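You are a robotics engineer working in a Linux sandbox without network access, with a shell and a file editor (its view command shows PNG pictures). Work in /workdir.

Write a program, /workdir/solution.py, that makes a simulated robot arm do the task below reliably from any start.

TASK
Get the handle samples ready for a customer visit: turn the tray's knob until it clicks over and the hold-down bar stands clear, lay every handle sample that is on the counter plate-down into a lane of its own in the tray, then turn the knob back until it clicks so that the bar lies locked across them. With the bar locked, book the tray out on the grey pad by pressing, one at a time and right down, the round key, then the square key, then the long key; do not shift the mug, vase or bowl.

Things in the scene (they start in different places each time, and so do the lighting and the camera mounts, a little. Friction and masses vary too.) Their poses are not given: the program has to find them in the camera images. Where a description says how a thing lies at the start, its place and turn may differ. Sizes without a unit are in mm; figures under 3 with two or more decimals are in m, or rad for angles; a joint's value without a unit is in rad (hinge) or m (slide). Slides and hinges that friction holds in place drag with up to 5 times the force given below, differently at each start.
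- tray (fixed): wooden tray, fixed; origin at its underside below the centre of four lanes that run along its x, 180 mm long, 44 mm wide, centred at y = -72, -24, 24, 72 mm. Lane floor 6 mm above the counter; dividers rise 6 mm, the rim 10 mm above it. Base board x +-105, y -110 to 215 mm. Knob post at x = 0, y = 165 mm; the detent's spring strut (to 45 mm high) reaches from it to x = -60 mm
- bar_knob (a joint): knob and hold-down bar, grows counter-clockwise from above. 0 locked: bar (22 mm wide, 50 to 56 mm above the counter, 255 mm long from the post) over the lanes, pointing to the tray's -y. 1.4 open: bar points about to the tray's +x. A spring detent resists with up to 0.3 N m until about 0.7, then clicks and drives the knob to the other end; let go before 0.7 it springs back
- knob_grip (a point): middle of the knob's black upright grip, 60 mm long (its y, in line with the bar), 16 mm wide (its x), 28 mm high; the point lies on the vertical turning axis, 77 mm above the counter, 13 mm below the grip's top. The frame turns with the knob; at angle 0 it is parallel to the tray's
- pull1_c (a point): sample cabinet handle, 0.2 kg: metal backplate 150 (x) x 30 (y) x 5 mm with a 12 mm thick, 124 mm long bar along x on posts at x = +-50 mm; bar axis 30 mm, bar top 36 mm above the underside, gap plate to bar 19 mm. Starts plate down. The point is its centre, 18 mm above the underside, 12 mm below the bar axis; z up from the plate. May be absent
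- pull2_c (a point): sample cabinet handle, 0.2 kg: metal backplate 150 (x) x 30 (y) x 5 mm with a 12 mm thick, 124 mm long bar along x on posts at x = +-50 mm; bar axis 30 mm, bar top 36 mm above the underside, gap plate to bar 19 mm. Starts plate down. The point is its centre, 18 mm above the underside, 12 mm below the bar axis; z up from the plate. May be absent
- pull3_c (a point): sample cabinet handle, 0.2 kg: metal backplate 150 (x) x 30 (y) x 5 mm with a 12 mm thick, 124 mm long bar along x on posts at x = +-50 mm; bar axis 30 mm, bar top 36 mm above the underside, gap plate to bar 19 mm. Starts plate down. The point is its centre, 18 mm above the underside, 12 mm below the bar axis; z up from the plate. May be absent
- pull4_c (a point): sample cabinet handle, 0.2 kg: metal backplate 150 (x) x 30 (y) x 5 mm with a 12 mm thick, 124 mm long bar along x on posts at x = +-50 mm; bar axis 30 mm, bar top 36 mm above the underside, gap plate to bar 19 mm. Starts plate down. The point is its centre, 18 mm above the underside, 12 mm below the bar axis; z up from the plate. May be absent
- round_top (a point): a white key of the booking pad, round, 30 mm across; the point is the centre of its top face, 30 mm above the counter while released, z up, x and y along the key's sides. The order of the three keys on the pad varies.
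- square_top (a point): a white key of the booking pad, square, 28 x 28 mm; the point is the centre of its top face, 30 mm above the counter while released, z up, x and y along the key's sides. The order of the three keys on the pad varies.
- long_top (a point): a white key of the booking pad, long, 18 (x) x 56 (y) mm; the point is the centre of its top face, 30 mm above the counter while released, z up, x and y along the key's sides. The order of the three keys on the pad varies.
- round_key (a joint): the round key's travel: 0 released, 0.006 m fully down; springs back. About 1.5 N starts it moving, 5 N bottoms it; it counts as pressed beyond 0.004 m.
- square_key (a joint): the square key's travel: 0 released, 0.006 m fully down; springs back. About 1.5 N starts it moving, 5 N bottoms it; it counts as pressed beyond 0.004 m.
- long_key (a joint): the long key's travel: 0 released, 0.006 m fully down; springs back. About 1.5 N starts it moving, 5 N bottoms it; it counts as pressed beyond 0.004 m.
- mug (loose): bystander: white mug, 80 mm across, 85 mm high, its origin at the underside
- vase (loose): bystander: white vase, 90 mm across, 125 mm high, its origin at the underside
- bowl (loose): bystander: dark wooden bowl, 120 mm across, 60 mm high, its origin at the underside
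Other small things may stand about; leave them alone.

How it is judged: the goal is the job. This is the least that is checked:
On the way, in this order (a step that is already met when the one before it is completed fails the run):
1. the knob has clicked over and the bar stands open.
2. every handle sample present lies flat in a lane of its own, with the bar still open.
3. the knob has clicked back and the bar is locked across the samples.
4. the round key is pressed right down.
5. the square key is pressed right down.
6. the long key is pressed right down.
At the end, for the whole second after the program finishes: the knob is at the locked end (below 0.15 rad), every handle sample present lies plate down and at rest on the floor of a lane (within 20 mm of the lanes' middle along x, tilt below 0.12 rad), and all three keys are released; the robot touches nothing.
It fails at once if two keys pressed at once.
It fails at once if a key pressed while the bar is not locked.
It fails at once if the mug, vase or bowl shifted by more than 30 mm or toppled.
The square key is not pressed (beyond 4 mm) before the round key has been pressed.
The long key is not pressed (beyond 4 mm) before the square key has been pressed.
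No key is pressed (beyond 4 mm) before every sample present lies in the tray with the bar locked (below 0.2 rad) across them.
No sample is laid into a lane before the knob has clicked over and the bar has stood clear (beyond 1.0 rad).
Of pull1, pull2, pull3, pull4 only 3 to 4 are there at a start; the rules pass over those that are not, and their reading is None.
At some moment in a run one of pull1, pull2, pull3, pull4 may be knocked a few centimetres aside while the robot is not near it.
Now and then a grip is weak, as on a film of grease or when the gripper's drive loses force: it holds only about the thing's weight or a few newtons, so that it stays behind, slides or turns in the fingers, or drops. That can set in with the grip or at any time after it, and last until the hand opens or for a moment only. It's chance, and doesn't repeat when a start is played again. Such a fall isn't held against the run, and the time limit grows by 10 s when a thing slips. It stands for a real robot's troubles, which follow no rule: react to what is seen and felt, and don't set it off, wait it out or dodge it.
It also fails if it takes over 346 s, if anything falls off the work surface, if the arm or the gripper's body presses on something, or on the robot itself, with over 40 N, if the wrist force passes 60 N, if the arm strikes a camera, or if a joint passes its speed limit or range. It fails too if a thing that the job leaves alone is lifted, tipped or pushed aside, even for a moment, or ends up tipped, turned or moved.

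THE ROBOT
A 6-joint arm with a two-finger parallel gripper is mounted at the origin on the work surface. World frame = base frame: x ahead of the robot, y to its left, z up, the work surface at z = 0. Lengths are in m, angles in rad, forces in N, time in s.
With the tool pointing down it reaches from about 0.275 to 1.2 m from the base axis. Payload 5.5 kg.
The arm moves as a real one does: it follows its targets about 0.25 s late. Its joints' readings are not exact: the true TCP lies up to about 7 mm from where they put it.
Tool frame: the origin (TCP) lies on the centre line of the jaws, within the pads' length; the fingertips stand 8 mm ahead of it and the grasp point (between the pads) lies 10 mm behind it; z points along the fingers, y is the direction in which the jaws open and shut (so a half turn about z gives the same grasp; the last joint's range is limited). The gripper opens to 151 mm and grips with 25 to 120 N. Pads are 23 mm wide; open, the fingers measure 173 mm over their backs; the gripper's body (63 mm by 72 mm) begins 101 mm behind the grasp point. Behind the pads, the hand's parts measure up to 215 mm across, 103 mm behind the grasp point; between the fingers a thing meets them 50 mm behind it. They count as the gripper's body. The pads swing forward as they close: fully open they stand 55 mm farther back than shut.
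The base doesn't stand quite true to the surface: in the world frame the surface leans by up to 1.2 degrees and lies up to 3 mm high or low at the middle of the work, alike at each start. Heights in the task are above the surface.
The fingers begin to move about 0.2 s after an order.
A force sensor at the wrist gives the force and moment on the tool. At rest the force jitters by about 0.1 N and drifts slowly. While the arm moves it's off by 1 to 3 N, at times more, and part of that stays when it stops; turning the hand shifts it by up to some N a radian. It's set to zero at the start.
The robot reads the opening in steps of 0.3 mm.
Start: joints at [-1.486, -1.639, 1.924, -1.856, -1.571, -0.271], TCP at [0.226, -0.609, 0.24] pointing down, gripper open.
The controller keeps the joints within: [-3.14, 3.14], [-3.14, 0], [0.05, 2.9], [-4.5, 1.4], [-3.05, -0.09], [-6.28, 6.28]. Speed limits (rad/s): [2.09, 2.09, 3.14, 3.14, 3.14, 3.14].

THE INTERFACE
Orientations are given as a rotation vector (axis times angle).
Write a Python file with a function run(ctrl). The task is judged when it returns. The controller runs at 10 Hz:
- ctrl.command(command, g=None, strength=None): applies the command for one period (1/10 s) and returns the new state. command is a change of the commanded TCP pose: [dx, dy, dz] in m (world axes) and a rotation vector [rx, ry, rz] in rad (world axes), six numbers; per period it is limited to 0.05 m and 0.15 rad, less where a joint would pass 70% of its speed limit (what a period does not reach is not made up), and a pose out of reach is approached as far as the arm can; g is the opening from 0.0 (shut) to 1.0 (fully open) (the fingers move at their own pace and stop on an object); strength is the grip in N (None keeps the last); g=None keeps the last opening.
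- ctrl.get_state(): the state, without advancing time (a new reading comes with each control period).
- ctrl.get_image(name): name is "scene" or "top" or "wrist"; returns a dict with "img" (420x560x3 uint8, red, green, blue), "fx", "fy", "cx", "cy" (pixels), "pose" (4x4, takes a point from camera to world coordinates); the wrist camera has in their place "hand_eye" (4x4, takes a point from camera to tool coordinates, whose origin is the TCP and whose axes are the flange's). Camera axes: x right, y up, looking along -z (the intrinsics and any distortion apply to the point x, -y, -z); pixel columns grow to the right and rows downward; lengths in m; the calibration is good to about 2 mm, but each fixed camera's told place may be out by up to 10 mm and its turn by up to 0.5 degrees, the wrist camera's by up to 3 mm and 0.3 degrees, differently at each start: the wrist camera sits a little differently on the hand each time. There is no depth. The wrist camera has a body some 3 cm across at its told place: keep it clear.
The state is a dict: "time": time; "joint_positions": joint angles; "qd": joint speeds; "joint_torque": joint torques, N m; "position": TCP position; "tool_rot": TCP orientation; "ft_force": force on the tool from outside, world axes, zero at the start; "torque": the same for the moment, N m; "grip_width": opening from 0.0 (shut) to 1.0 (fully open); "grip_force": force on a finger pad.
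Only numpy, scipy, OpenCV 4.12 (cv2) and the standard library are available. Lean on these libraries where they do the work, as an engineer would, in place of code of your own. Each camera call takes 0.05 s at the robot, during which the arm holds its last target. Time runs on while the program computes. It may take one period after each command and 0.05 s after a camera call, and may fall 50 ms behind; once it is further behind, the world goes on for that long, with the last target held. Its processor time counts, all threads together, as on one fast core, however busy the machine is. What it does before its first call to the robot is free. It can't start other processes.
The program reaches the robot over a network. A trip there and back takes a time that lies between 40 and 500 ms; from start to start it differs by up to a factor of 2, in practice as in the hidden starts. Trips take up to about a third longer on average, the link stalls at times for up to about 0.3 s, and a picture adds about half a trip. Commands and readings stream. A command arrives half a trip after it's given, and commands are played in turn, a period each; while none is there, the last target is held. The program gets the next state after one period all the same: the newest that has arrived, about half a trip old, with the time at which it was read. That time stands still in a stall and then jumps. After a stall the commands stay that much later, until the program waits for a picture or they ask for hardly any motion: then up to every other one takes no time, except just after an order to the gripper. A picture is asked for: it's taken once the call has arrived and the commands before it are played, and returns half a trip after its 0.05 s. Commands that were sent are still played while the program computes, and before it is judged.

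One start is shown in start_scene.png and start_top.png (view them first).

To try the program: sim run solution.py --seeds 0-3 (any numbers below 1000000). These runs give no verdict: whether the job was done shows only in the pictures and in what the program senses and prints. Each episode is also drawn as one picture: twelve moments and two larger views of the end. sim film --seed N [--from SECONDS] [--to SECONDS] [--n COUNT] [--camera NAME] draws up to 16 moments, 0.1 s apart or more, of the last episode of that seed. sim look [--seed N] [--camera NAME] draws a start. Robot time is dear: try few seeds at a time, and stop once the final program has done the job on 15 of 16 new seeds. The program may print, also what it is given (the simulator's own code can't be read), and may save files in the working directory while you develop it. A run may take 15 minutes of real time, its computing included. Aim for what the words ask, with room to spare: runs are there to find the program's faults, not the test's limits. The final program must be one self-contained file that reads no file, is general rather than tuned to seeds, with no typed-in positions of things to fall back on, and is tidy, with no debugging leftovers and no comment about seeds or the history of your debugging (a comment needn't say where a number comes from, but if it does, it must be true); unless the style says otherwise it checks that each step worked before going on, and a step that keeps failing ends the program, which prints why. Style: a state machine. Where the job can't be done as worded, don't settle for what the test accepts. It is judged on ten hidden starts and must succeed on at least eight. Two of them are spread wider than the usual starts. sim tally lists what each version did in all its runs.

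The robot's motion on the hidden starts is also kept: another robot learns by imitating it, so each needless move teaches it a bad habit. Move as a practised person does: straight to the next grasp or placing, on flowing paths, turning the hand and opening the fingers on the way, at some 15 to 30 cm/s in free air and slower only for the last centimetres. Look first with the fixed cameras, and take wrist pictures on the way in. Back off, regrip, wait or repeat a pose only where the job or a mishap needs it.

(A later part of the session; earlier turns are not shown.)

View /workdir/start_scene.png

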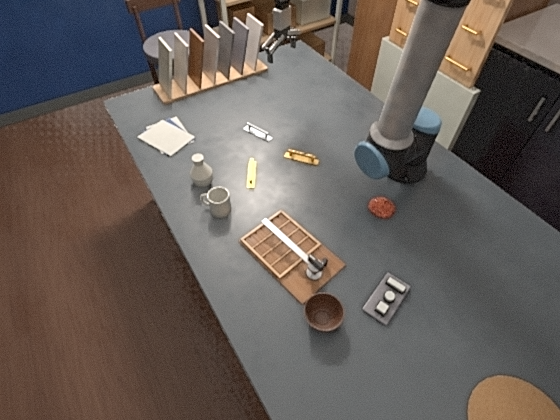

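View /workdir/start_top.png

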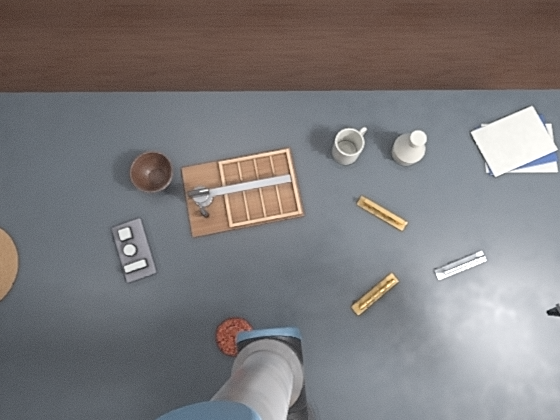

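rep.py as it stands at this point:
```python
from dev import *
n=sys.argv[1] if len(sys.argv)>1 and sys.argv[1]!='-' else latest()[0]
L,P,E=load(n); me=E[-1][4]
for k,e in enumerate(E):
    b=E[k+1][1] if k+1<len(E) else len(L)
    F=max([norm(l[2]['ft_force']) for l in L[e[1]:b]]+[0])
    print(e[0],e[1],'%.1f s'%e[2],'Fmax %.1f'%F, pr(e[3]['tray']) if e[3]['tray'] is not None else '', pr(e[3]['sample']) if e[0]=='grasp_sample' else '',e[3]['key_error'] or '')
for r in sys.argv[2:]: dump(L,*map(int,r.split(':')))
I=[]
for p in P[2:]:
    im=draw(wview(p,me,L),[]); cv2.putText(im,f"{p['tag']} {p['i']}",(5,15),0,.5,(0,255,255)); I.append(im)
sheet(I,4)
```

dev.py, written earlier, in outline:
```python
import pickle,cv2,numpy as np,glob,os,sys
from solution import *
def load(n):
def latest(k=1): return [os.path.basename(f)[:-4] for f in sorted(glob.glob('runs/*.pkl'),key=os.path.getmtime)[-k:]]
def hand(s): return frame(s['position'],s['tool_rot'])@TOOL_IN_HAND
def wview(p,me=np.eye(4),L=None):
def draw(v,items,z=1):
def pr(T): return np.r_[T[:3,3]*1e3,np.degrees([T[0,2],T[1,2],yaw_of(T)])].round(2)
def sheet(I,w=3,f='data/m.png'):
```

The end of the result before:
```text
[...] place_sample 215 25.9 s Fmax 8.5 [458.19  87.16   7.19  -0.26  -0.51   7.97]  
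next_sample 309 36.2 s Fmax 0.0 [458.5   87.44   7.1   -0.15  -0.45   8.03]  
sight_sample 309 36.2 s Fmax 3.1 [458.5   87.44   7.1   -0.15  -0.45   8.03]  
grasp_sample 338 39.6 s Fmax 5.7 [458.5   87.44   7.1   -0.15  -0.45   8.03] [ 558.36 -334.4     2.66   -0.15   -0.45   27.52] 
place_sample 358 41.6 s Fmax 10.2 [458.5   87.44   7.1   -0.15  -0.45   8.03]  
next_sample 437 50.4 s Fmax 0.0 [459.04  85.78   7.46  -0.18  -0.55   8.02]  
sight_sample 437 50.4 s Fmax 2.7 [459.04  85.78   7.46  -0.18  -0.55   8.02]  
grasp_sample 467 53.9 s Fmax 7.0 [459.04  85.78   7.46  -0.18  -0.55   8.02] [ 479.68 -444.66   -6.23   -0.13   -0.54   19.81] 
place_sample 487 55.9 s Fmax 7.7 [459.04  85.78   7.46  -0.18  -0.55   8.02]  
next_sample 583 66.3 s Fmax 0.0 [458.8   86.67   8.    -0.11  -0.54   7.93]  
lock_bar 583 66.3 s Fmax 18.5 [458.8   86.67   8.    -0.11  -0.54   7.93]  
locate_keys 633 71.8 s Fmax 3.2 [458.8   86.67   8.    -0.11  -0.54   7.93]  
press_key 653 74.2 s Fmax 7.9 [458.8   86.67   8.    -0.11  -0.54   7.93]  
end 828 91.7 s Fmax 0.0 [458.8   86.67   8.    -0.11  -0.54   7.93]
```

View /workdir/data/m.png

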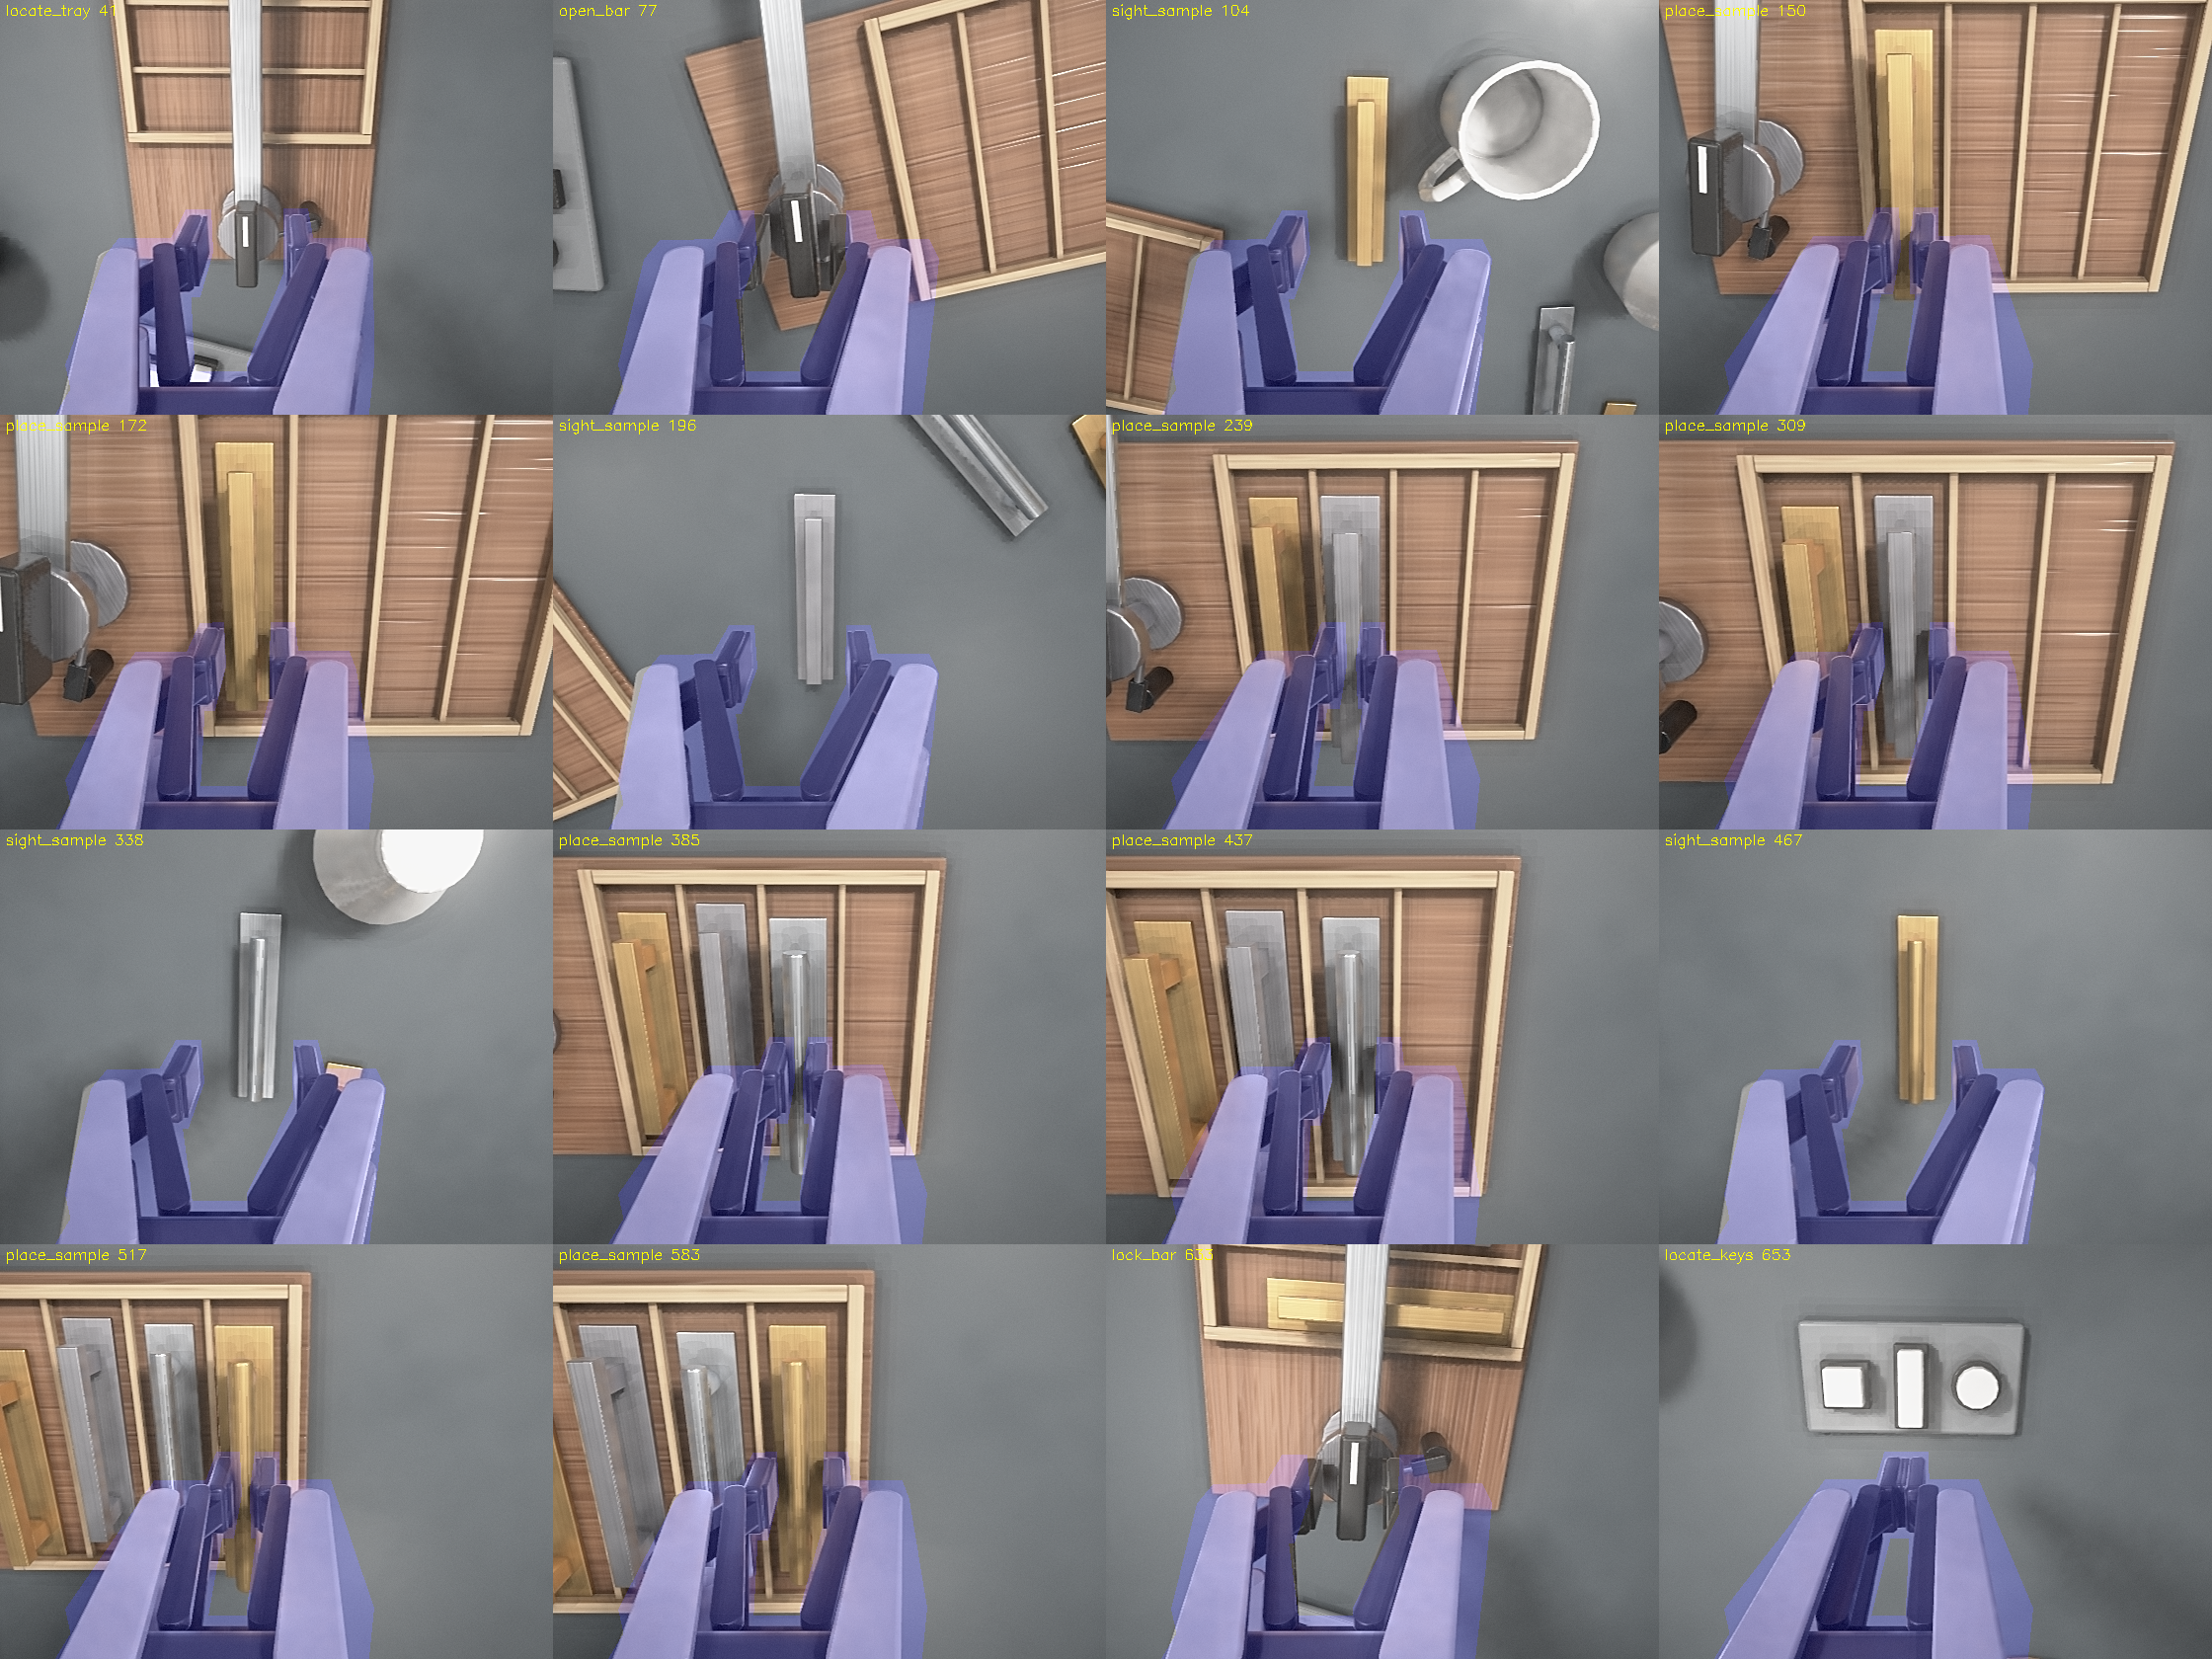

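```bash
cd /workdir; python3 rep.py - 52:78 207:218 250:310 655:830 | tail -n +24 | awk 'NR<39 || (NR<100 && NR%2==0) || NR%5==0'
```

```bash
cd /workdir; python3 - <<'E'
from dev import *
L,P,E=load(latest()[0]); me=E[-1][4]; I=[];I2=[]
G=[e for e in E if e[0]=='grasp_sample']; PL=[e for e in E if e[0]=='place_sample']
for g,pl in zip(G,PL):
    p=[p for p in P if p['i']==g[1]][-1]; v=wview(p,me,L); t=g[3]['sample']
    for d in (-.006,0,.006,.012):
        h,s=fit_handle(v,t,(.004,.002,.006,.002,.002,.03),(d,)); print(d,pr(h),round(s,2))
    I.append(draw(v,[(v.sharp_edges(HANDLE_EDGES,t,.25),t)],4)[250:1200,850:1250])
    p=[p for p in P if p['i']>pl[1]][0]; v=wview(p,me,L)
    h,s=fit_handle(v,v.hand@pl[3]['held'],(.005,.001,.003,.02,.02,.01)); print('hand',pr(inv(v.hand)@h),s)
    I2.append(draw(v,[(v.sharp_edges(HANDLE_EDGES,h,.25),h)],3)[150:1100,550:950])
sheet(I+I2,4)
E
```

View /workdir/data/m.png

```text
end 828 91.7 s Fmax 0.0 [458.8   86.67   8.    -0.11  -0.54   7.93]  
52 7.33 [437.02 250.85  85.36] -1.43 [ 0.14 -1.19 14.39] [-0.2  0.2  0.1] tz -0.00 w 41.9 f 0.0 0.12251655629139073
53 7.43 [437.02 250.85  85.36] -1.43 [ 0.03 -0.58  8.17] [-0.5  0.  -0.8] tz 0.00 w 41.9 f 0.0 
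54 7.53 [437.02 250.85  85.36] -1.43 [-0.04 -0.25  4.24] [-0.3  0.3 -0.5] tz 0.01 w 41.9 f 0.0 
55 7.62 [437.02 250.85  85.36] -1.42 [-0.07 -0.11  2.19] [-0.6  0.6 -0.5] tz 0.01 w 41.9 f 0.0 
56 7.73 [437.02 250.85  85.36] -1.39 [-0.04 -0.06  0.96] [-0.1  0.2 -0.7] tz -0.00 w 38.3 f 0.0 
57 7.83 [437.02 250.85  85.36] -1.31 [-0.02 -0.03  0.49] [-0.1  0.2 -0.5] tz 0.01 w 23.7 f 0.0 
58 7.94 [437.02 250.85  85.36] -1.21 [-0.02  0.01  0.19] [-0.   0.1 -0.1] tz 0.01 w 18.4 f 0.0 
59 8.04 [437.02 250.85  85.36] -1.1 [-0.04  0.02  0.05] [ 0.3  0.4 -0.1] tz -0.00 w 18.4 f 0.0 
60 8.13 [437.02 250.85  85.36] -0.99 [-0.05  0.02  0.  ] [-0.6  1.4  0.4] tz -0.02 w 18.4 f 0.5 
61 8.22 [437.02 250.85  85.36] -0.88 [-0.31  0.16 -0.1 ] [-5.   3.   3.2] tz -0.09 w 18.4 f 2.4 
62 8.32 [437.01 250.85  85.36] -0.77 [-0.72  0.33 -0.29] [-11.4   4.8   8.7] tz -0.20 w 18.4 f 5.7 
63 8.43 [436.97 250.86  85.36] -0.66 [-0.8   0.39 -0.27] [-12.6   4.1   9.6] tz -0.38 w 18.4 f 10.5 
64 8.50 [436.92 250.87  85.36] -0.55 [-0.82  0.39 -0.28] [-12.6   4.   11.4] tz -0.39 w 18.4 f 10.6 
65 8.62 [436.87 250.88  85.36] -0.44 [-0.88  0.33 -0.3 ] [-15.1   2.6  12.6] tz -0.37 w 18.4 f 10.3 
66 8.72 [436.81 250.88  85.36] -0.33 [-0.91  0.28 -0.31] [-16.    1.8  14.3] tz -0.33 w 18.4 f 9.7 
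67 8.82 [436.74 250.88  85.36] -0.23 [-0.98  0.19 -0.41] [-16.6   0.6  13.7] tz -0.28 w 18.4 f 9.0 
68 8.92 [436.68 250.88  85.36] -0.15 [-0.94  0.03 -0.48] [-13.9  -2.1   9.5] tz -0.21 w 18.4 f 6.9 
69 9.03 [436.62 250.88  85.36] -0.11 [-0.82 -0.15 -0.55] [-10.1  -1.8   4.3] tz -0.14 w 18.4 f 4.2 
70 9.13 [436.58 250.88  85.36] -0.1 [-0.49 -0.14 -0.47] [-3.6 -0.7 -1.3] tz -0.05 w 18.4 f 1.4 
71 9.24 [436.58 250.88  85.36] -0.1 [ 0.04 -0.02 -0.15] [-0.1 -1.  -0.9] tz 0.01 w 18.4 f 0.6 
72 9.34 [436.58 250.88  85.36] -0.1 [ 0.16 -0.34 -0.11] [ 2.5 -4.7 -2.6] tz 0.11 w 18.4 f 2.5 
73 9.44 [436.58 250.88  85.36] -0.1 [ 0.23 -0.5  -0.09] [ 4.3 -7.1 -4. ] tz 0.12 w 18.4 f 3.2 
74 9.54 [436.58 250.88  85.36] -0.1 [ 0.29 -0.57 -0.05] [ 4.8 -7.  -4.7] tz 0.15 w 18.4 f 3.6 0.34437086092715236
75 9.63 [436.58 250.88  85.36] -0.1 [ 0.27 -0.54 -0.05] [ 4.2 -5.8 -3.9] tz 0.13 w 18.4 f 3.1 
76 9.73 [436.58 250.88  85.36] -0.1 [ 0.18 -0.45 -0.07] [ 3.4 -5.2 -3.4] tz 0.11 w 18.4 f 2.7 
77 10.26 [436.58 250.88  86.49] -0.1 [-0.01  0.02 -1.14] [-0.2  0.3 -0.1] tz 0.00 w 52.0 f 0.0 
207 25.18 [ 484.61 -197.47   17.67] -0.32 [ 0.7  -0.34 25.11] [0.8 0.3 0.2] tz 0.00 w 32.1 f 0.0 
208 25.26 [ 484.61 -197.47   17.67] -0.32 [ 0.38 -0.17 17.43] [ 0.4  1.  -1.3] tz 0.00 w 32.1 f 0.0 
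209 25.37 [ 484.61 -197.47   17.67] -0.32 [ 0.12 -0.04  9.75] [-0.2 -0.9 -1.5] tz 0.01 w 32.1 f 0.0 0.0
210 25.38 [ 484.61 -197.47   17.67] -0.32 [ 0.11 -0.02  8.85] [-0.6 -0.8 -1.7] tz 0.01 w 32.1 f 0.0 
211 25.57 [ 484.61 -197.47   17.67] -0.32 [-0.03  0.04  2.39] [-0.4 -0.1 -0.7] tz -0.00 w 32.1 f 0.0 
212 25.67 [ 484.61 -197.47   17.67] -0.32 [-0.02  0.02  1.22] [-0.3  0.2 -0.3] tz 0.00 w 32.1 f 0.0 
213 25.77 [ 484.61 -197.47   17.67] -0.32 [-0.01  0.02  0.53] [-0.4  0.4 -0.5] tz 0.01 w 24.3 f 0.0 
214 25.86 [ 484.61 -197.47   17.67] -0.32 [ 0.02 -0.06  0.34] [-0.8 11.1 22.8] tz -0.03 w 11.2 f 19.8 
215 25.98 [ 484.61 -197.47   18.8 ] -0.32 [ 0.29 -0.24 -0.68] [-1.7  1.6  7.5] tz 0.01 w 10.9 f 26.1 
216 26.07 [ 484.61 -197.47   23.3 ] -0.32 [ 0.3  -0.24 -5.22] [-1.7  1.5  8. ] tz 0.01 w 10.9 f 26.2 
217 26.18 [ 484.61 -197.47   32.3 ] -0.32 [  0.34  -0.28 -14.2 ] [-1.7  1.5  8.2] tz 0.01 w 10.9 f 26.2 
251 30.03 [455.07 110.98  37.78] 0.14 [-0.26  0.02  6.34] [ 0.2  0.  -3. ] tz 0.00 w 10.9 f 24.7 
253 30.25 [455.07 110.98  37.78] 0.14 [-0.29  0.04  1.35] [-0.2 -0.2 -2.8] tz -0.00 w 10.9 f 24.7 
255 30.44 [455.07 110.98  37.67] 0.14 [-0.26  0.05  0.29] [-0.3  0.1 -2.5] tz 0.01 w 10.9 f 24.7 
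256 30.51 [455.07 110.98  37.49] 0.14 [-0.25  0.05  0.31] [-0.   0.3 -2.5] tz 0.01 w 10.9 f 24.7 
257 30.64 [455.07 110.98  37.32] 0.14 [-0.25  0.04  0.34] [ 0.1  0.2 -2.4] tz -0.00 w 10.9 f 24.7 
259 30.84 [455.07 110.98  36.97] 0.14 [-0.23  0.05  0.57] [ 0.   0.2 -2.2] tz 0.00 w 10.9 f 24.7 
261 31.03 [455.07 110.98  36.73] 0.14 [-0.22  0.05  0.58] [ 0.   0.2 -2.2] tz -0.00 w 10.9 f 24.7 
263 31.25 [455.07 110.98  36.45] 0.14 [-0.23  0.07  0.5 ] [ 0.2  0.4 -2.4] tz -0.00 w 10.9 f 24.7 
265 31.44 [455.07 110.98  36.15] 0.14 [-0.24  0.04  0.53] [ 0.1  0.3 -2.3] tz -0.01 w 10.9 f 24.7 
266 31.52 [455.07 110.98  35.98] 0.14 [-0.26  0.06  0.58] [ 0.3  0.3 -2.3] tz -0.00 w 10.9 f 24.7 
267 31.65 [455.07 110.98  35.86] 0.14 [-0.24  0.06  0.54] [ 0.   0.4 -2. ] tz 0.00 w 10.9 f 24.7 
269 31.84 [455.07 110.98  35.65] 0.14 [-0.23  0.05  0.47] [ 0.2  0.6 -2.2] tz -0.01 w 10.9 f 24.7 
271 31.92 [455.07 110.98  35.3 ] 0.14 [-0.24  0.05  0.7 ] [ 0.1  0.4 -2.2] tz -0.01 w 10.9 f 24.7 
273 32.24 [455.07 110.98  35.12] 0.14 [-0.24  0.05  0.46] [ 0.1  0.2 -2.3] tz -0.01 w 10.9 f 24.7 
275 32.43 [455.07 110.98  34.77] 0.14 [-0.24  0.04  0.52] [-0.2  0.5 -2.3] tz -0.00 w 10.9 f 24.7 
276 32.54 [455.07 110.98  34.6 ] 0.14 [-0.24  0.05  0.57] [-0.1  0.4 -2.4] tz -0.01 w 10.9 f 24.7 
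277 32.65 [455.07 110.98  34.47] 0.14 [-0.23  0.05  0.55] [-0.2  0.4 -2.4] tz -0.01 w 10.9 f 24.7 
279 32.84 [455.07 110.98  34.19] 0.14 [-0.22  0.04  0.56] [ 0.1  0.3 -2.7] tz -0.01 w 10.9 f 24.7 
281 33.02 [455.07 110.98  33.89] 0.14 [-0.22  0.05  0.59] [ 0.2  0.4 -2.7] tz 0.00 w 10.9 f 24.7 
283 33.25 [455.07 110.98  33.6 ] 0.14 [-0.25  0.06  0.52] [ 0.1  0.3 -2.8] tz -0.01 w 10.9 f 24.7 
285 33.44 [455.07 110.98  33.29] 0.14 [-0.22  0.05  0.58] [ 0.1  0.4 -3. ] tz -0.00 w 10.9 f 24.7 
286 33.53 [455.07 110.98  33.16] 0.14 [-0.22  0.06  0.56] [-0.1  0.1 -2.9] tz -0.01 w 10.9 f 24.7 
287 33.63 [455.07 110.98  33.02] 0.14 [-0.22  0.05  0.56] [ 0.2  0.2 -2.9] tz -0.01 w 10.9 f 24.7 
289 33.84 [455.07 110.98  32.71] 0.14 [-0.22  0.06  0.56] [-0.1  0.1 -2.9] tz -0.00 w 10.9 f 24.7 
291 34.04 [455.07 110.98  32.43] 0.14 [-0.22  0.05  0.55] [ 0.   0.  -2.5] tz -0.01 w 10.9 f 24.7 
293 34.23 [455.07 110.98  32.15] 0.14 [-0.23  0.06  0.54] [-0.2  0.2 -2.5] tz -0.00 w 10.9 f 24.7 
295 34.44 [455.07 110.98  31.88] 0.14 [-0.24  0.05  0.51] [ 0.2  0.1 -2.4] tz -0.00 w 10.9 f 24.7 
296 34.55 [455.07 110.98  31.78] 0.14 [-0.23  0.06  0.46] [ 0.   0.1 -2.4] tz -0.01 w 10.9 f 24.7 
297 34.62 [455.07 110.98  31.78] 0.14 [-0.23  0.04  0.36] [ 0.1  0.2 -2.5] tz 0.00 w 10.9 f 24.7 
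299 34.84 [455.07 110.98  31.78] 0.14 [-0.21  0.06  0.12] [ 0.4  0.1 -2.6] tz -0.00 w 10.9 f 24.7 
301 35.04 [455.07 110.98  31.78] 0.14 [-0.24  0.05 -0.1 ] [ 0.3  0.2 -2.5] tz -0.00 w 10.9 f 24.7 
303 35.24 [455.07 110.98  31.78] 0.14 [-0.23  0.05 -0.16] [ 0.2 -0.  -2.6] tz -0.00 w 10.9 f 24.7 
305 35.45 [455.07 110.98  31.78] 0.14 [-0.25  0.04 -0.2 ] [ 0.3 -0.1 -2.5] tz -0.00 w 10.9 f 24.7 
306 35.53 [455.07 110.98  31.78] 0.14 [-0.25  0.06 -0.2 ] [ 0.2 -0.  -2.3] tz -0.00 w 10.9 f 24.7 0.18543046357615894
307 35.61 [455.07 110.98  31.78] 0.14 [-0.22  0.04 -0.18] [ 0.3 -0.  -2.5] tz -0.00 w 10.9 f 24.7 
309 36.30 [455.07 110.98  32.9 ] 0.14 [ 0.    0.02 -1.13] [ 0.4  0.2 -0.2] tz -0.00 w 27.9 f 0.0 
656 74.56 [449.75 463.45 107.85] -1.72 [17.55  7.72 25.86] [ 0.1 -0.3  0. ] tz -0.01 w 0.0 f 0.0 
661 75.08 [418.16 449.56  54.31] -1.72 [30.94 13.72 52.14] [ 0.5  0.6 -0. ] tz -0.00 w 0.0 f 0.0 
666 75.57 [417.69 449.36  45.58] -1.72 [ 3.24  1.49 12.86] [ 0.1  0.3 -1.3] tz 0.00 w 0.0 f 0.0 
671 76.05 [417.69 449.36  45.58] -1.72 [0.52 0.32 0.91] [1.7 0.7 3. ] tz -0.01 w 0.0 f 1.5 
676 76.59 [417.69 449.36  45.42] -1.72 [0.53 0.3  0.6 ] [1.6 0.9 3.4] tz -0.01 w 0.0 f 1.6 
681 77.08 [417.69 449.36  45.3 ] -1.72 [0.51 0.31 0.58] [1.6 0.8 3.3] tz -0.01 w 0.0 f 1.7 
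686 77.59 [417.69 449.36  45.19] -1.72 [0.52 0.32 0.57] [1.6 0.9 3.5] tz -0.00 w 0.0 f 1.7 
691 78.07 [417.69 449.36  45.06] -1.72 [0.52 0.32 0.57] [1.6 0.8 3.4] tz -0.01 w 0.0 f 1.8 
696 78.58 [417.69 449.36  44.93] -1.72 [0.52 0.31 0.59] [1.5 0.8 3.3] tz -0.01 w 0.0 f 1.8 
701 79.07 [417.69 449.36  44.83] -1.72 [0.51 0.3  0.55] [1.5 0.9 3.4] tz -0.02 w 0.0 f 1.8 
706 79.58 [417.69 449.36  44.69] -1.72 [0.53 0.32 0.57] [1.5 0.8 3.6] tz -0.01 w 0.0 f 1.9 
711 79.97 [417.69 449.36  44.59] -1.72 [0.54 0.33 0.6 ] [1.5 0.7 3.6] tz -0.01 w 0.0 f 1.9 
716 80.58 [417.69 449.36  44.49] -1.72 [0.53 0.32 0.58] [1.5 0.6 3.7] tz -0.02 w 0.0 f 1.9 
721 81.08 [417.69 449.36  44.35] -1.72 [0.55 0.32 0.61] [1.4 0.5 3.8] tz -0.01 w 0.0 f 1.9 
726 81.58 [417.69 449.36  44.25] -1.72 [0.53 0.32 0.57] [1.3 0.5 3.8] tz -0.01 w 0.0 f 2.0 
731 82.09 [417.69 449.36  44.15] -1.72 [0.52 0.33 0.55] [1.4 0.4 4. ] tz -0.01 w 0.0 f 2.0 
736 82.58 [417.69 449.36  44.04] -1.72 [0.54 0.32 0.56] [1.4 0.5 3.9] tz -0.01 w 0.0 f 2.0 
741 83.07 [417.69 449.36  43.93] -1.72 [0.53 0.33 0.58] [1.3 0.4 4. ] tz -0.01 w 0.0 f 2.1 
746 83.59 [417.69 449.36  43.82] -1.72 [0.55 0.34 0.59] [1.2 0.5 4.1] tz -0.01 w 0.0 f 2.1 
751 84.08 [417.69 449.36  43.73] -1.72 [0.53 0.32 0.56] [1.2 0.5 4.2] tz -0.01 w 0.0 f 2.1 
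756 84.47 [417.69 449.36  43.63] -1.72 [0.54 0.33 0.6 ] [1.1 0.4 4.3] tz -0.01 w 0.0 f 2.2 
761 85.09 [417.69 449.36  43.53] -1.72 [0.53 0.34 0.58] [1.1 0.5 4.3] tz -0.01 w 0.0 f 2.2 
766 85.57 [417.69 449.36  43.44] -1.72 [0.56 0.32 0.58] [1.2 0.5 4.2] tz -0.02 w 0.0 f 2.2 
771 86.08 [417.69 449.36  43.35] -1.72 [0.52 0.33 0.58] [1.2 0.5 4.4] tz -0.01 w 0.0 f 2.2 
776 86.58 [417.69 449.36  43.27] -1.72 [0.53 0.34 0.58] [1.1 0.4 4.4] tz -0.01 w 0.0 f 2.3 
781 87.08 [417.69 449.36  43.19] -1.72 [0.56 0.33 0.58] [1.2 0.3 4.4] tz -0.01 w 0.0 f 2.3 
786 87.58 [417.69 449.36  43.11] -1.72 [0.55 0.34 0.57] [1.2 0.4 4.6] tz -0.01 w 0.0 f 2.3 
791 88.09 [417.69 449.36  43.02] -1.72 [0.56 0.34 0.59] [1.2 0.6 4.5] tz -0.00 w 0.0 f 2.3 
796 88.57 [417.69 449.36  42.93] -1.72 [0.54 0.35 0.58] [1.  0.4 4.6] tz -0.01 w 0.0 f 2.4 
801 89.09 [417.69 449.36  42.86] -1.72 [0.56 0.34 0.59] [1.  0.5 4.7] tz -0.01 w 0.0 f 2.4 
806 89.55 [417.69 449.36  42.79] -1.72 [0.55 0.32 0.6 ] [0.5 0.3 5.9] tz 0.00 w 0.0 f 3.0 
811 90.08 [417.69 449.36  42.76] -1.72 [0.58 0.35 0.62] [ 0.  -0.2  7. ] tz 0.00 w 0.0 f 3.6 
816 90.55 [417.69 449.36  43.88] -1.72 [ 0.59  0.36 -0.52] [-0.2 -0.3  7.7] tz 0.01 w 0.0 f 3.9 
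821 91.08 [417.69 449.36  93.13] -1.72 [  0.5    0.3  -47.97] [1.7 0.7 3. ] tz -0.01 w 0.0 f 1.9 
826 91.57 [417.69 449.36 102.76] -1.72 [  0.27   0.19 -17.64] [ 0.7 -0.9 -0.5] tz -0.01 w -0.0 f 0.0
```

```text
-0.006 [667.47 -96.17   3.61  -0.12  -0.05  22.4 ] 0.87
0 [667.46 -96.17   3.55  -0.12  -0.05  22.4 ] 0.87
0.006 [667.44 -96.17   3.51  -0.11  -0.05  22.4 ] 0.87
0.012 [667.43 -96.18   3.46  -0.11  -0.05  22.4 ] 0.87
hand [ 28.55   0.66 -24.94   3.57   0.47  -0.23] 0.8573910868609123
-0.006 [ 488.58 -199.18    3.38   -0.32   -0.57  -18.26] 0.8
0 [ 488.57 -199.17    3.31   -0.31   -0.57  -18.25] 0.8
0.006 [ 484.7  -197.25   -4.39   -0.33   -0.55  -18.25] 0.86
0.012 [ 484.69 -197.24   -4.44   -0.32   -0.55  -18.25] 0.86
hand [ -0.9    0.99 -20.    -1.23  -0.36  -0.36] 0.5804020231425385
-0.006 [ 558.38 -334.39    2.72   -0.15   -0.45   27.53] 0.88
0 [ 558.35 -334.4     2.65   -0.14   -0.45   27.52] 0.88
0.006 [ 558.33 -334.4     2.59   -0.14   -0.45   27.52] 0.88
0.012 [ 558.3  -334.41    2.51   -0.14   -0.44   27.52] 0.88
hand [  0.47   0.76 -21.63  -0.54  -0.81  -0.04] 0.79630083367092
-0.006 [ 483.85 -443.62    0.38   -0.11   -0.52   19.74] 0.8
0 [ 481.82 -444.07   -3.23   -0.09   -0.54   19.83] 0.84
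0.006 [ 479.59 -444.66   -6.83   -0.07   -0.54   19.81] 0.87
0.012 [ 479.44 -444.69   -7.16   -0.07   -0.53   19.81] 0.87
hand [  1.68   0.65 -18.38   0.86  -0.1    0.01] 0.7201462591562818
```

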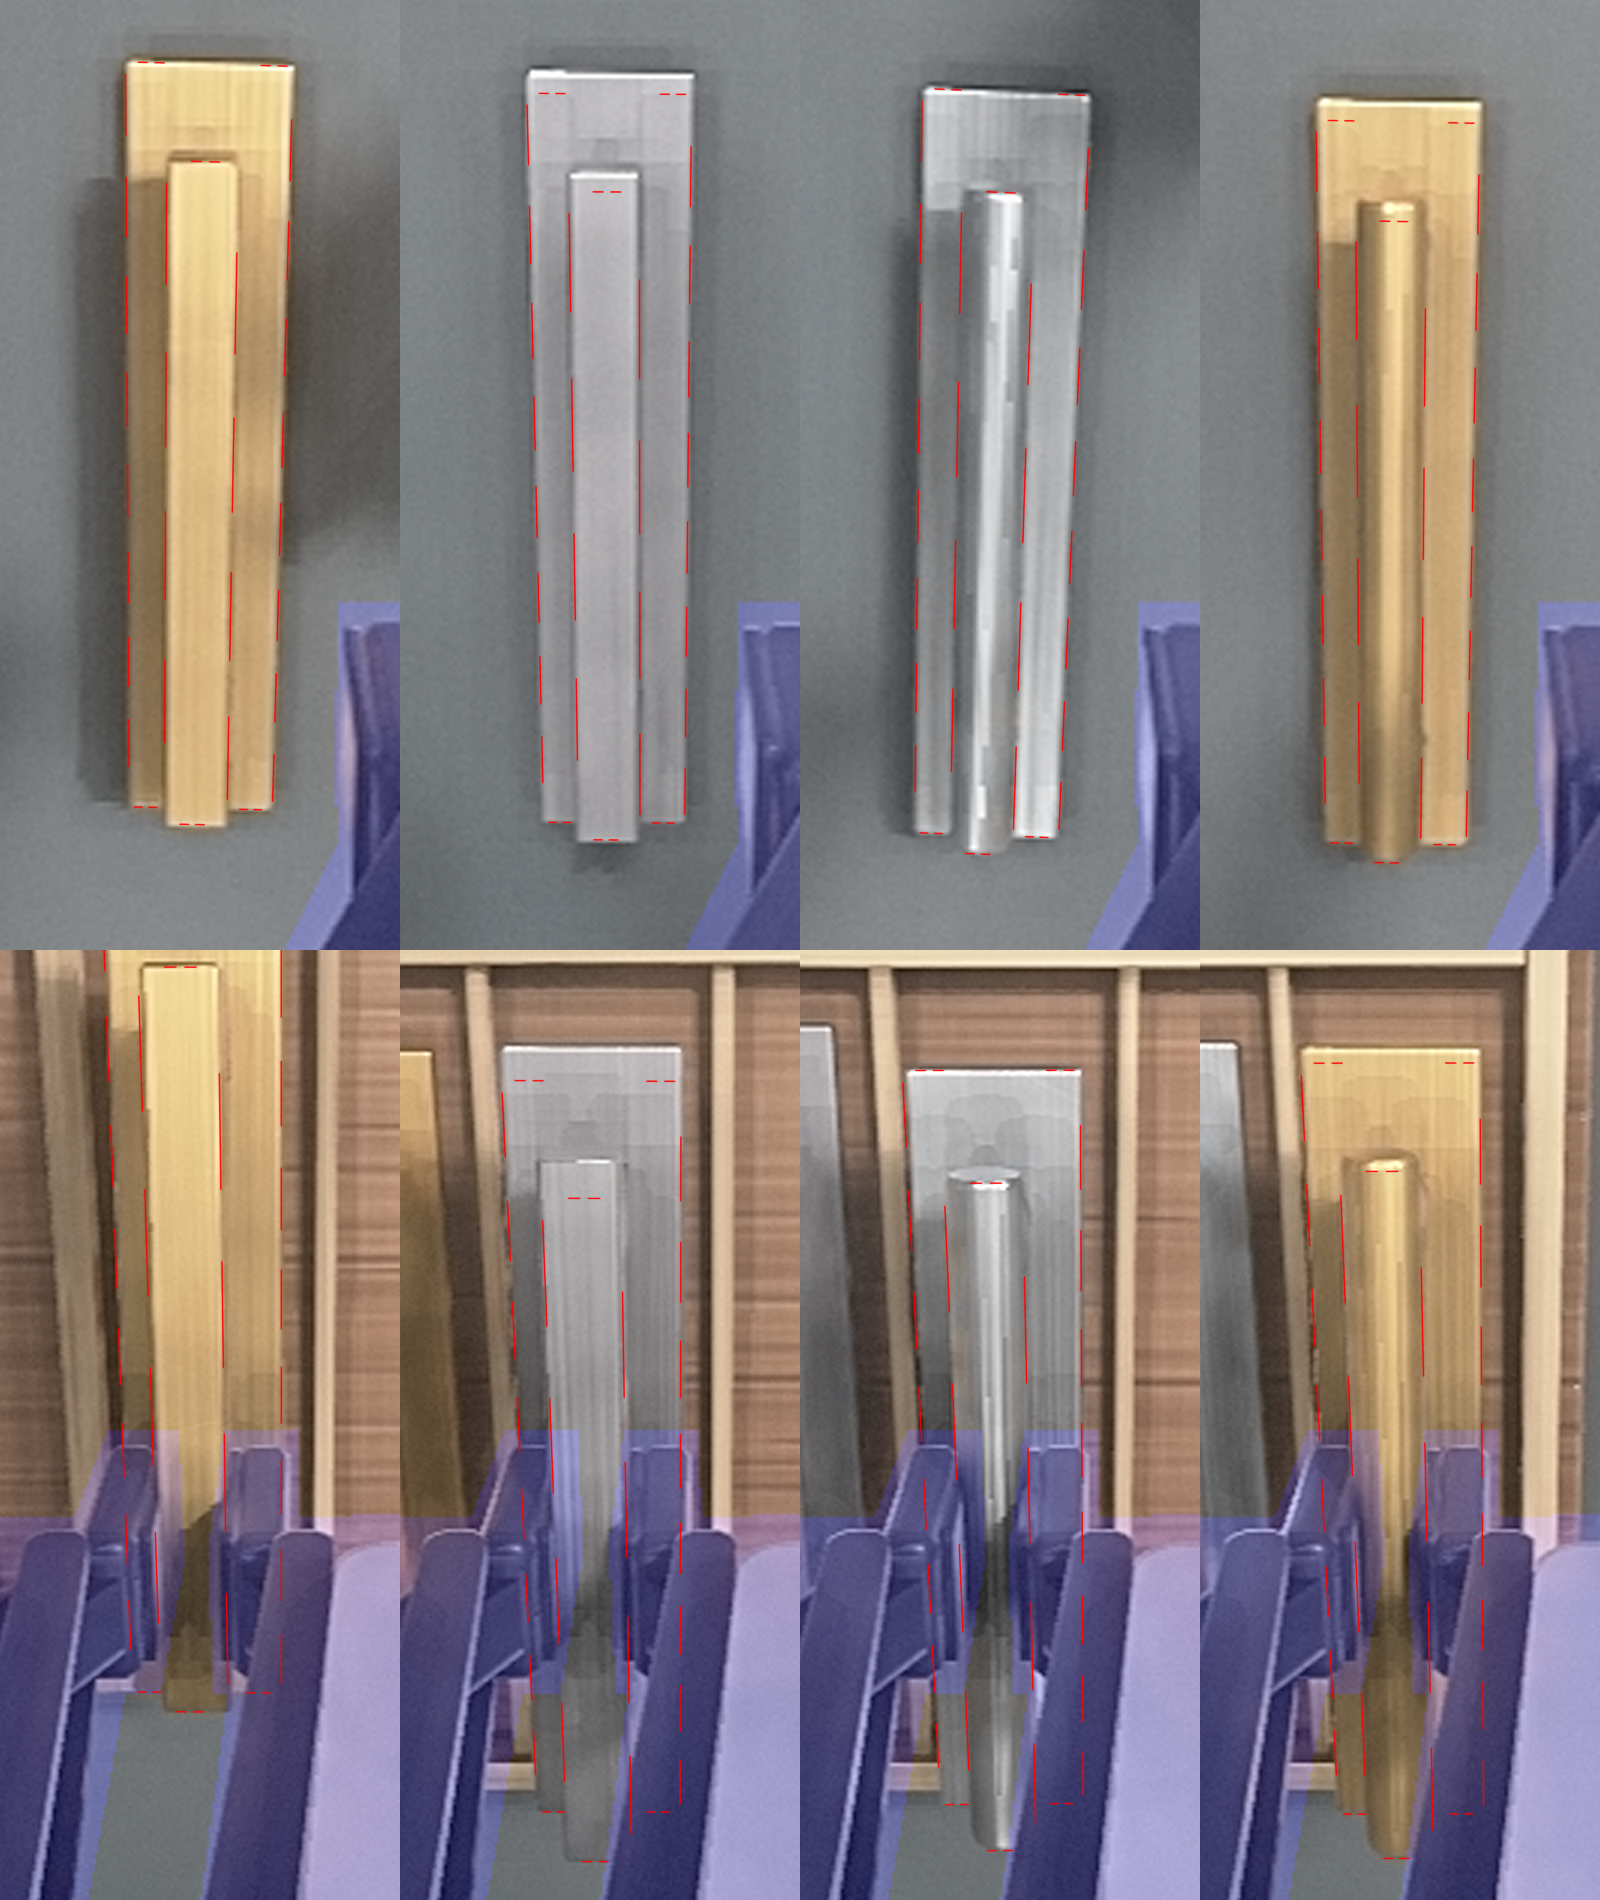

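```bash
cd /workdir; python3 - <<'E'
from dev import *
L,P,E=load(latest()[0]); me=E[-1][4]
G=[e for e in E if e[0]=='grasp_sample']
for g in G:
    p=[p for p in P if p['i']==g[1]][-1]; v=wview(p,me,L); t=g[3]['sample']
    print(len(v.sharp_edges(HANDLE_EDGES,t,.25)))
    for d in (-.012,.006):
        h,s=fit_handle(v,t,(.004,.002,.006,.002,.002,.03),(d,))
        e=apply(h,HANDLE_EDGES); pt,n,se,f=v.find_edges(e,2,None); m=((v.project(e.mean(1))-pt)*n).sum(1)
        print(pr(h),round(s,2),np.where(f,m,np.nan).round(1))
dump(L,158,170); dump(L,415,436)
E
```

```text
36
[667.49 -96.16   3.65  -0.13  -0.05  22.4 ] 0.87 [-0.3 -0.3 -0.2 -0.  -0.2 -0.1 -0.1 -0.3 -0.2 -0.1 -0.1 -0.2 -0.4 -0.4 -0.1 -0.2 -0.9 -0.9 -0.4 -0.2 -1.  -0.9 -0.7 -0.6  0.   0.1  0.1  0.1 -0.  -0.2 -0.1 -0.1  0.   0.   0.5  0.4]
[667.44 -96.17   3.51  -0.11  -0.05  22.4 ] 0.87 [-0.2 -0.3 -0.2  0.  -0.2 -0.1 -0.1 -0.3 -0.2 -0.1 -0.1 -0.2 -0.4 -0.4 -0.1 -0.2 -0.9 -0.9 -0.4 -0.2 -1.  -0.9 -0.7 -0.7  0.1  0.1  0.2  0.1 -0.  -0.2 -0.1 -0.   0.1  0.   0.5  0.4]
36
[ 488.62 -199.2     3.5    -0.33   -0.57  -18.26] 0.8 [-0.6 -0.9 -0.9 -0.7 -0.7 -1.  -0.9 -0.8  0.  -0.1 -0.2 -0.2 -0.1 -0.1  0.1 -0.   0.1  0.1  0.1 -1.1 -0.6 -0.2 -0.1 -0.  -0.  -0.   0.6  0.6 -0.1  0.  -0.   0.  -0.1 -0.1  0.5  0.5]
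[ 484.7  -197.25   -4.39   -0.33   -0.55  -18.25] 0.86 [-0.  -0.1 -0.1  0.3 -0.1 -0.2 -0.   0.1  0.2 -0.  -0.1 -0.1 -0.   0.   0.2  0.1  0.6  0.6 -0.7 -0.6 -0.8 -0.4 -0.1 -0.1  0.1  0.  -0.  -0.   nan  nan -0.1 -0.  -0.1 -0.1  0.5  0.5]
36
[ 558.4  -334.38    2.79   -0.15   -0.45   27.53] 0.88 [-0.7 -0.8 -0.8 -0.8 -0.5 -0.4 -0.3 -0.1 -0.5 -0.4 -0.2 -0.1 -0.1 -0.1 -0.3 -0.2  0.3  0.5  0.2  0.3  0.3  0.3  0.1  0.1  0.1  0.1 -0.   0.3 -0.4 -0.5  0.1  0.   0.2  0.1 -0.8 -0.2]
[ 558.33 -334.4     2.59   -0.14   -0.45   27.52] 0.88 [-0.7 -0.8 -0.7 -0.8 -0.5 -0.4 -0.3 -0.1 -0.5 -0.4 -0.1 -0.1 -0.1 -0.  -0.3 -0.3  0.3  0.5  0.2  0.3  0.3  0.3  0.1  0.1  0.3  0.1  0.   0.3 -0.4 -0.5  0.1  0.1  0.2  0.1 -0.7 -0.1]
36
[ 483.89 -443.63    0.7    -0.11   -0.51   19.76] 0.81 [-0.4 -0.7 -0.7 -0.8 -0.7 -0.8 -0.6 -0.8 -0.6 -0.7 -0.2 -0.3 -0.4 -0.2 -0.3 -0.4  0.  -0.3 -0.5 -0.1 -0.1  0.   0.  -0.1  0.1  0.   0.3  0.4 -0.1 -1.   0.4  0.8  0.6  0.5 -0.3 -0.2]
[ 479.59 -444.66   -6.83   -0.07   -0.54   19.81] 0.87 [ 0.  -0.1 -0.1 -0.2 -0.1 -0.2 -0.  -0.  -0.5 -0.2 -0.   0.  -0.1  0.  -0.2  0.1  0.2  0.1 -0.3  0.2  0.   0.   0.1 -0.1  0.3  0.2 -1.4 -0.5  nan  2.1  0.1  0.7  0.4  0.4 -0.4 -0.2]
158 19.34 [418.36 154.03  41.05] 0.14 [ 0.31  0.17 17.26] [-0.3  0.1 -3. ] tz -0.00 w 10.3 f 26.3 
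159 19.43 [418.36 154.03  41.05] 0.14 [ 0.06  0.11 12.42] [-0.1 -0.3 -2.4] tz -0.00 w 10.3 f 26.3 
160 19.54 [418.36 154.03  41.05] 0.14 [-0.15  0.06  6.95] [-0.2 -0.1 -3. ] tz -0.01 w 10.3 f 26.3 
161 19.66 [418.36 154.03  41.05] 0.14 [-0.26  0.04  3.34] [-0.4  0.3 -2.8] tz 0.01 w 10.3 f 26.3 
162 19.73 [418.36 154.03  41.05] 0.14 [-0.27  0.04  1.94] [-0.3  0.2 -1.5] tz 0.00 w 10.3 f 26.5 
163 19.86 [418.36 154.03  41.05] 0.14 [-0.03  0.04  0.84] [-0.8 -0.2  0.9] tz 0.01 w 10.3 f 26.8 
164 19.97 [418.36 154.03  41.05] 0.14 [0.08 0.02 0.45] [-1.2 -0.1  1.8] tz 0.01 w 10.3 f 26.9 
165 20.07 [418.36 154.03  41.05] 0.14 [0.16 0.02 0.3 ] [-1.1  0.2  2. ] tz 0.01 w 10.3 f 27.0 
166 20.15 [418.36 154.03  41.05] 0.14 [0.13 0.02 0.2 ] [-1.1 -0.1  1.7] tz 0.01 w 10.3 f 26.9 
167 20.26 [418.36 154.03  41.05] 0.14 [0.13 0.02 0.14] [-1.  -0.1  1.9] tz 0.00 w 10.3 f 27.0 
168 20.31 [418.36 154.03  41.05] 0.14 [0.14 0.01 0.15] [-1.2 -0.1  1.9] tz 0.01 w 10.3 f 27.0 
169 20.31 [418.36 154.03  41.05] 0.14 [0.14 0.01 0.15] [-1.2 -0.1  1.9] tz 0.01 w 10.3 f 27.0 0.18543046357615894
415 47.85 [462.3   61.75  35.42] 0.14 [-0.19  0.06  0.56] [ 0.4 -0.1 -1.7] tz -0.01 w 10.1 f 24.7 
416 47.95 [462.3   61.75  35.28] 0.14 [-0.18  0.08  0.57] [ 0.5 -0.2 -1.6] tz -0.01 w 10.1 f 24.7 
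417 48.03 [462.3   61.75  35.15] 0.14 [-0.17  0.05  0.6 ] [ 0.4 -0.2 -1.8] tz -0.01 w 10.1 f 24.8 
418 48.15 [462.3   61.75  35.05] 0.14 [-0.18  0.07  0.52] [ 0.4 -0.1 -1.9] tz 0.00 w 10.1 f 24.8 
419 48.26 [462.3   61.75  34.88] 0.14 [-0.16  0.06  0.56] [ 0.4  0.1 -2. ] tz -0.01 w 10.1 f 24.7 
420 48.35 [462.3   61.75  34.74] 0.14 [-0.18  0.08  0.55] [ 0.6 -0.  -2. ] tz 0.00 w 10.1 f 24.8 
421 48.46 [462.3   61.75  34.59] 0.14 [-0.19  0.08  0.56] [ 0.5 -0.1 -1.9] tz -0.01 w 10.1 f 24.7 
422 48.56 [462.3   61.75  34.44] 0.14 [-0.19  0.09  0.57] [ 0.6 -0.1 -1.8] tz -0.00 w 10.1 f 24.8 
423 48.66 [462.3   61.75  34.31] 0.14 [-0.19  0.06  0.57] [ 0.4 -0.1 -2. ] tz -0.01 w 10.1 f 24.8 
424 48.75 [462.3   61.75  34.18] 0.14 [-0.18  0.06  0.57] [ 0.5 -0.1 -1.9] tz -0.01 w 10.1 f 24.8 
425 48.84 [462.3   61.75  34.05] 0.14 [-0.15  0.08  0.58] [ 0.4  0.1 -1.8] tz -0.01 w 10.1 f 24.8 
426 48.96 [462.3   61.75  33.93] 0.14 [-0.17  0.07  0.53] [ 0.4 -0.  -1.6] tz -0.01 w 10.1 f 24.8 
427 49.05 [462.3   61.75  33.77] 0.14 [-0.16  0.06  0.57] [ 0.4  0.2 -1.5] tz -0.01 w 10.1 f 24.8 
428 49.14 [462.3   61.75  33.64] 0.14 [-0.06  0.03  0.65] [0.1 0.3 0.7] tz -0.01 w 10.1 f 25.1 
429 49.25 [462.3   61.75  33.64] 0.14 [0.03 0.02 0.6 ] [-0.5  0.3  2.9] tz -0.01 w 10.1 f 25.3 
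430 49.33 [462.3   61.75  33.64] 0.14 [ 0.14 -0.    0.6 ] [-0.8  0.4  4.2] tz -0.01 w 10.1 f 25.5 
431 49.45 [462.3   61.75  33.64] 0.14 [ 0.28 -0.05  0.55] [-1.5  0.5  6.6] tz 0.00 w 10.1 f 25.9 
432 49.56 [462.3   61.75  33.64] 0.14 [ 0.41 -0.1   0.54] [-1.6  0.5  8.4] tz 0.00 w 10.1 f 26.1 
433 49.64 [462.3   61.75  33.64] 0.14 [ 0.47 -0.11  0.52] [-1.8  0.4  9.2] tz -0.00 w 10.1 f 26.2 
434 49.75 [462.3   61.75  33.64] 0.14 [ 0.51 -0.12  0.5 ] [-1.8  0.5  9.6] tz 0.00 w 10.1 f 26.2 0.18543046357615894
435 49.85 [462.3   61.75  33.64] 0.14 [ 0.53 -0.13  0.51] [-2.   0.6 10. ] tz -0.00 w 10.1 f 26.3
```

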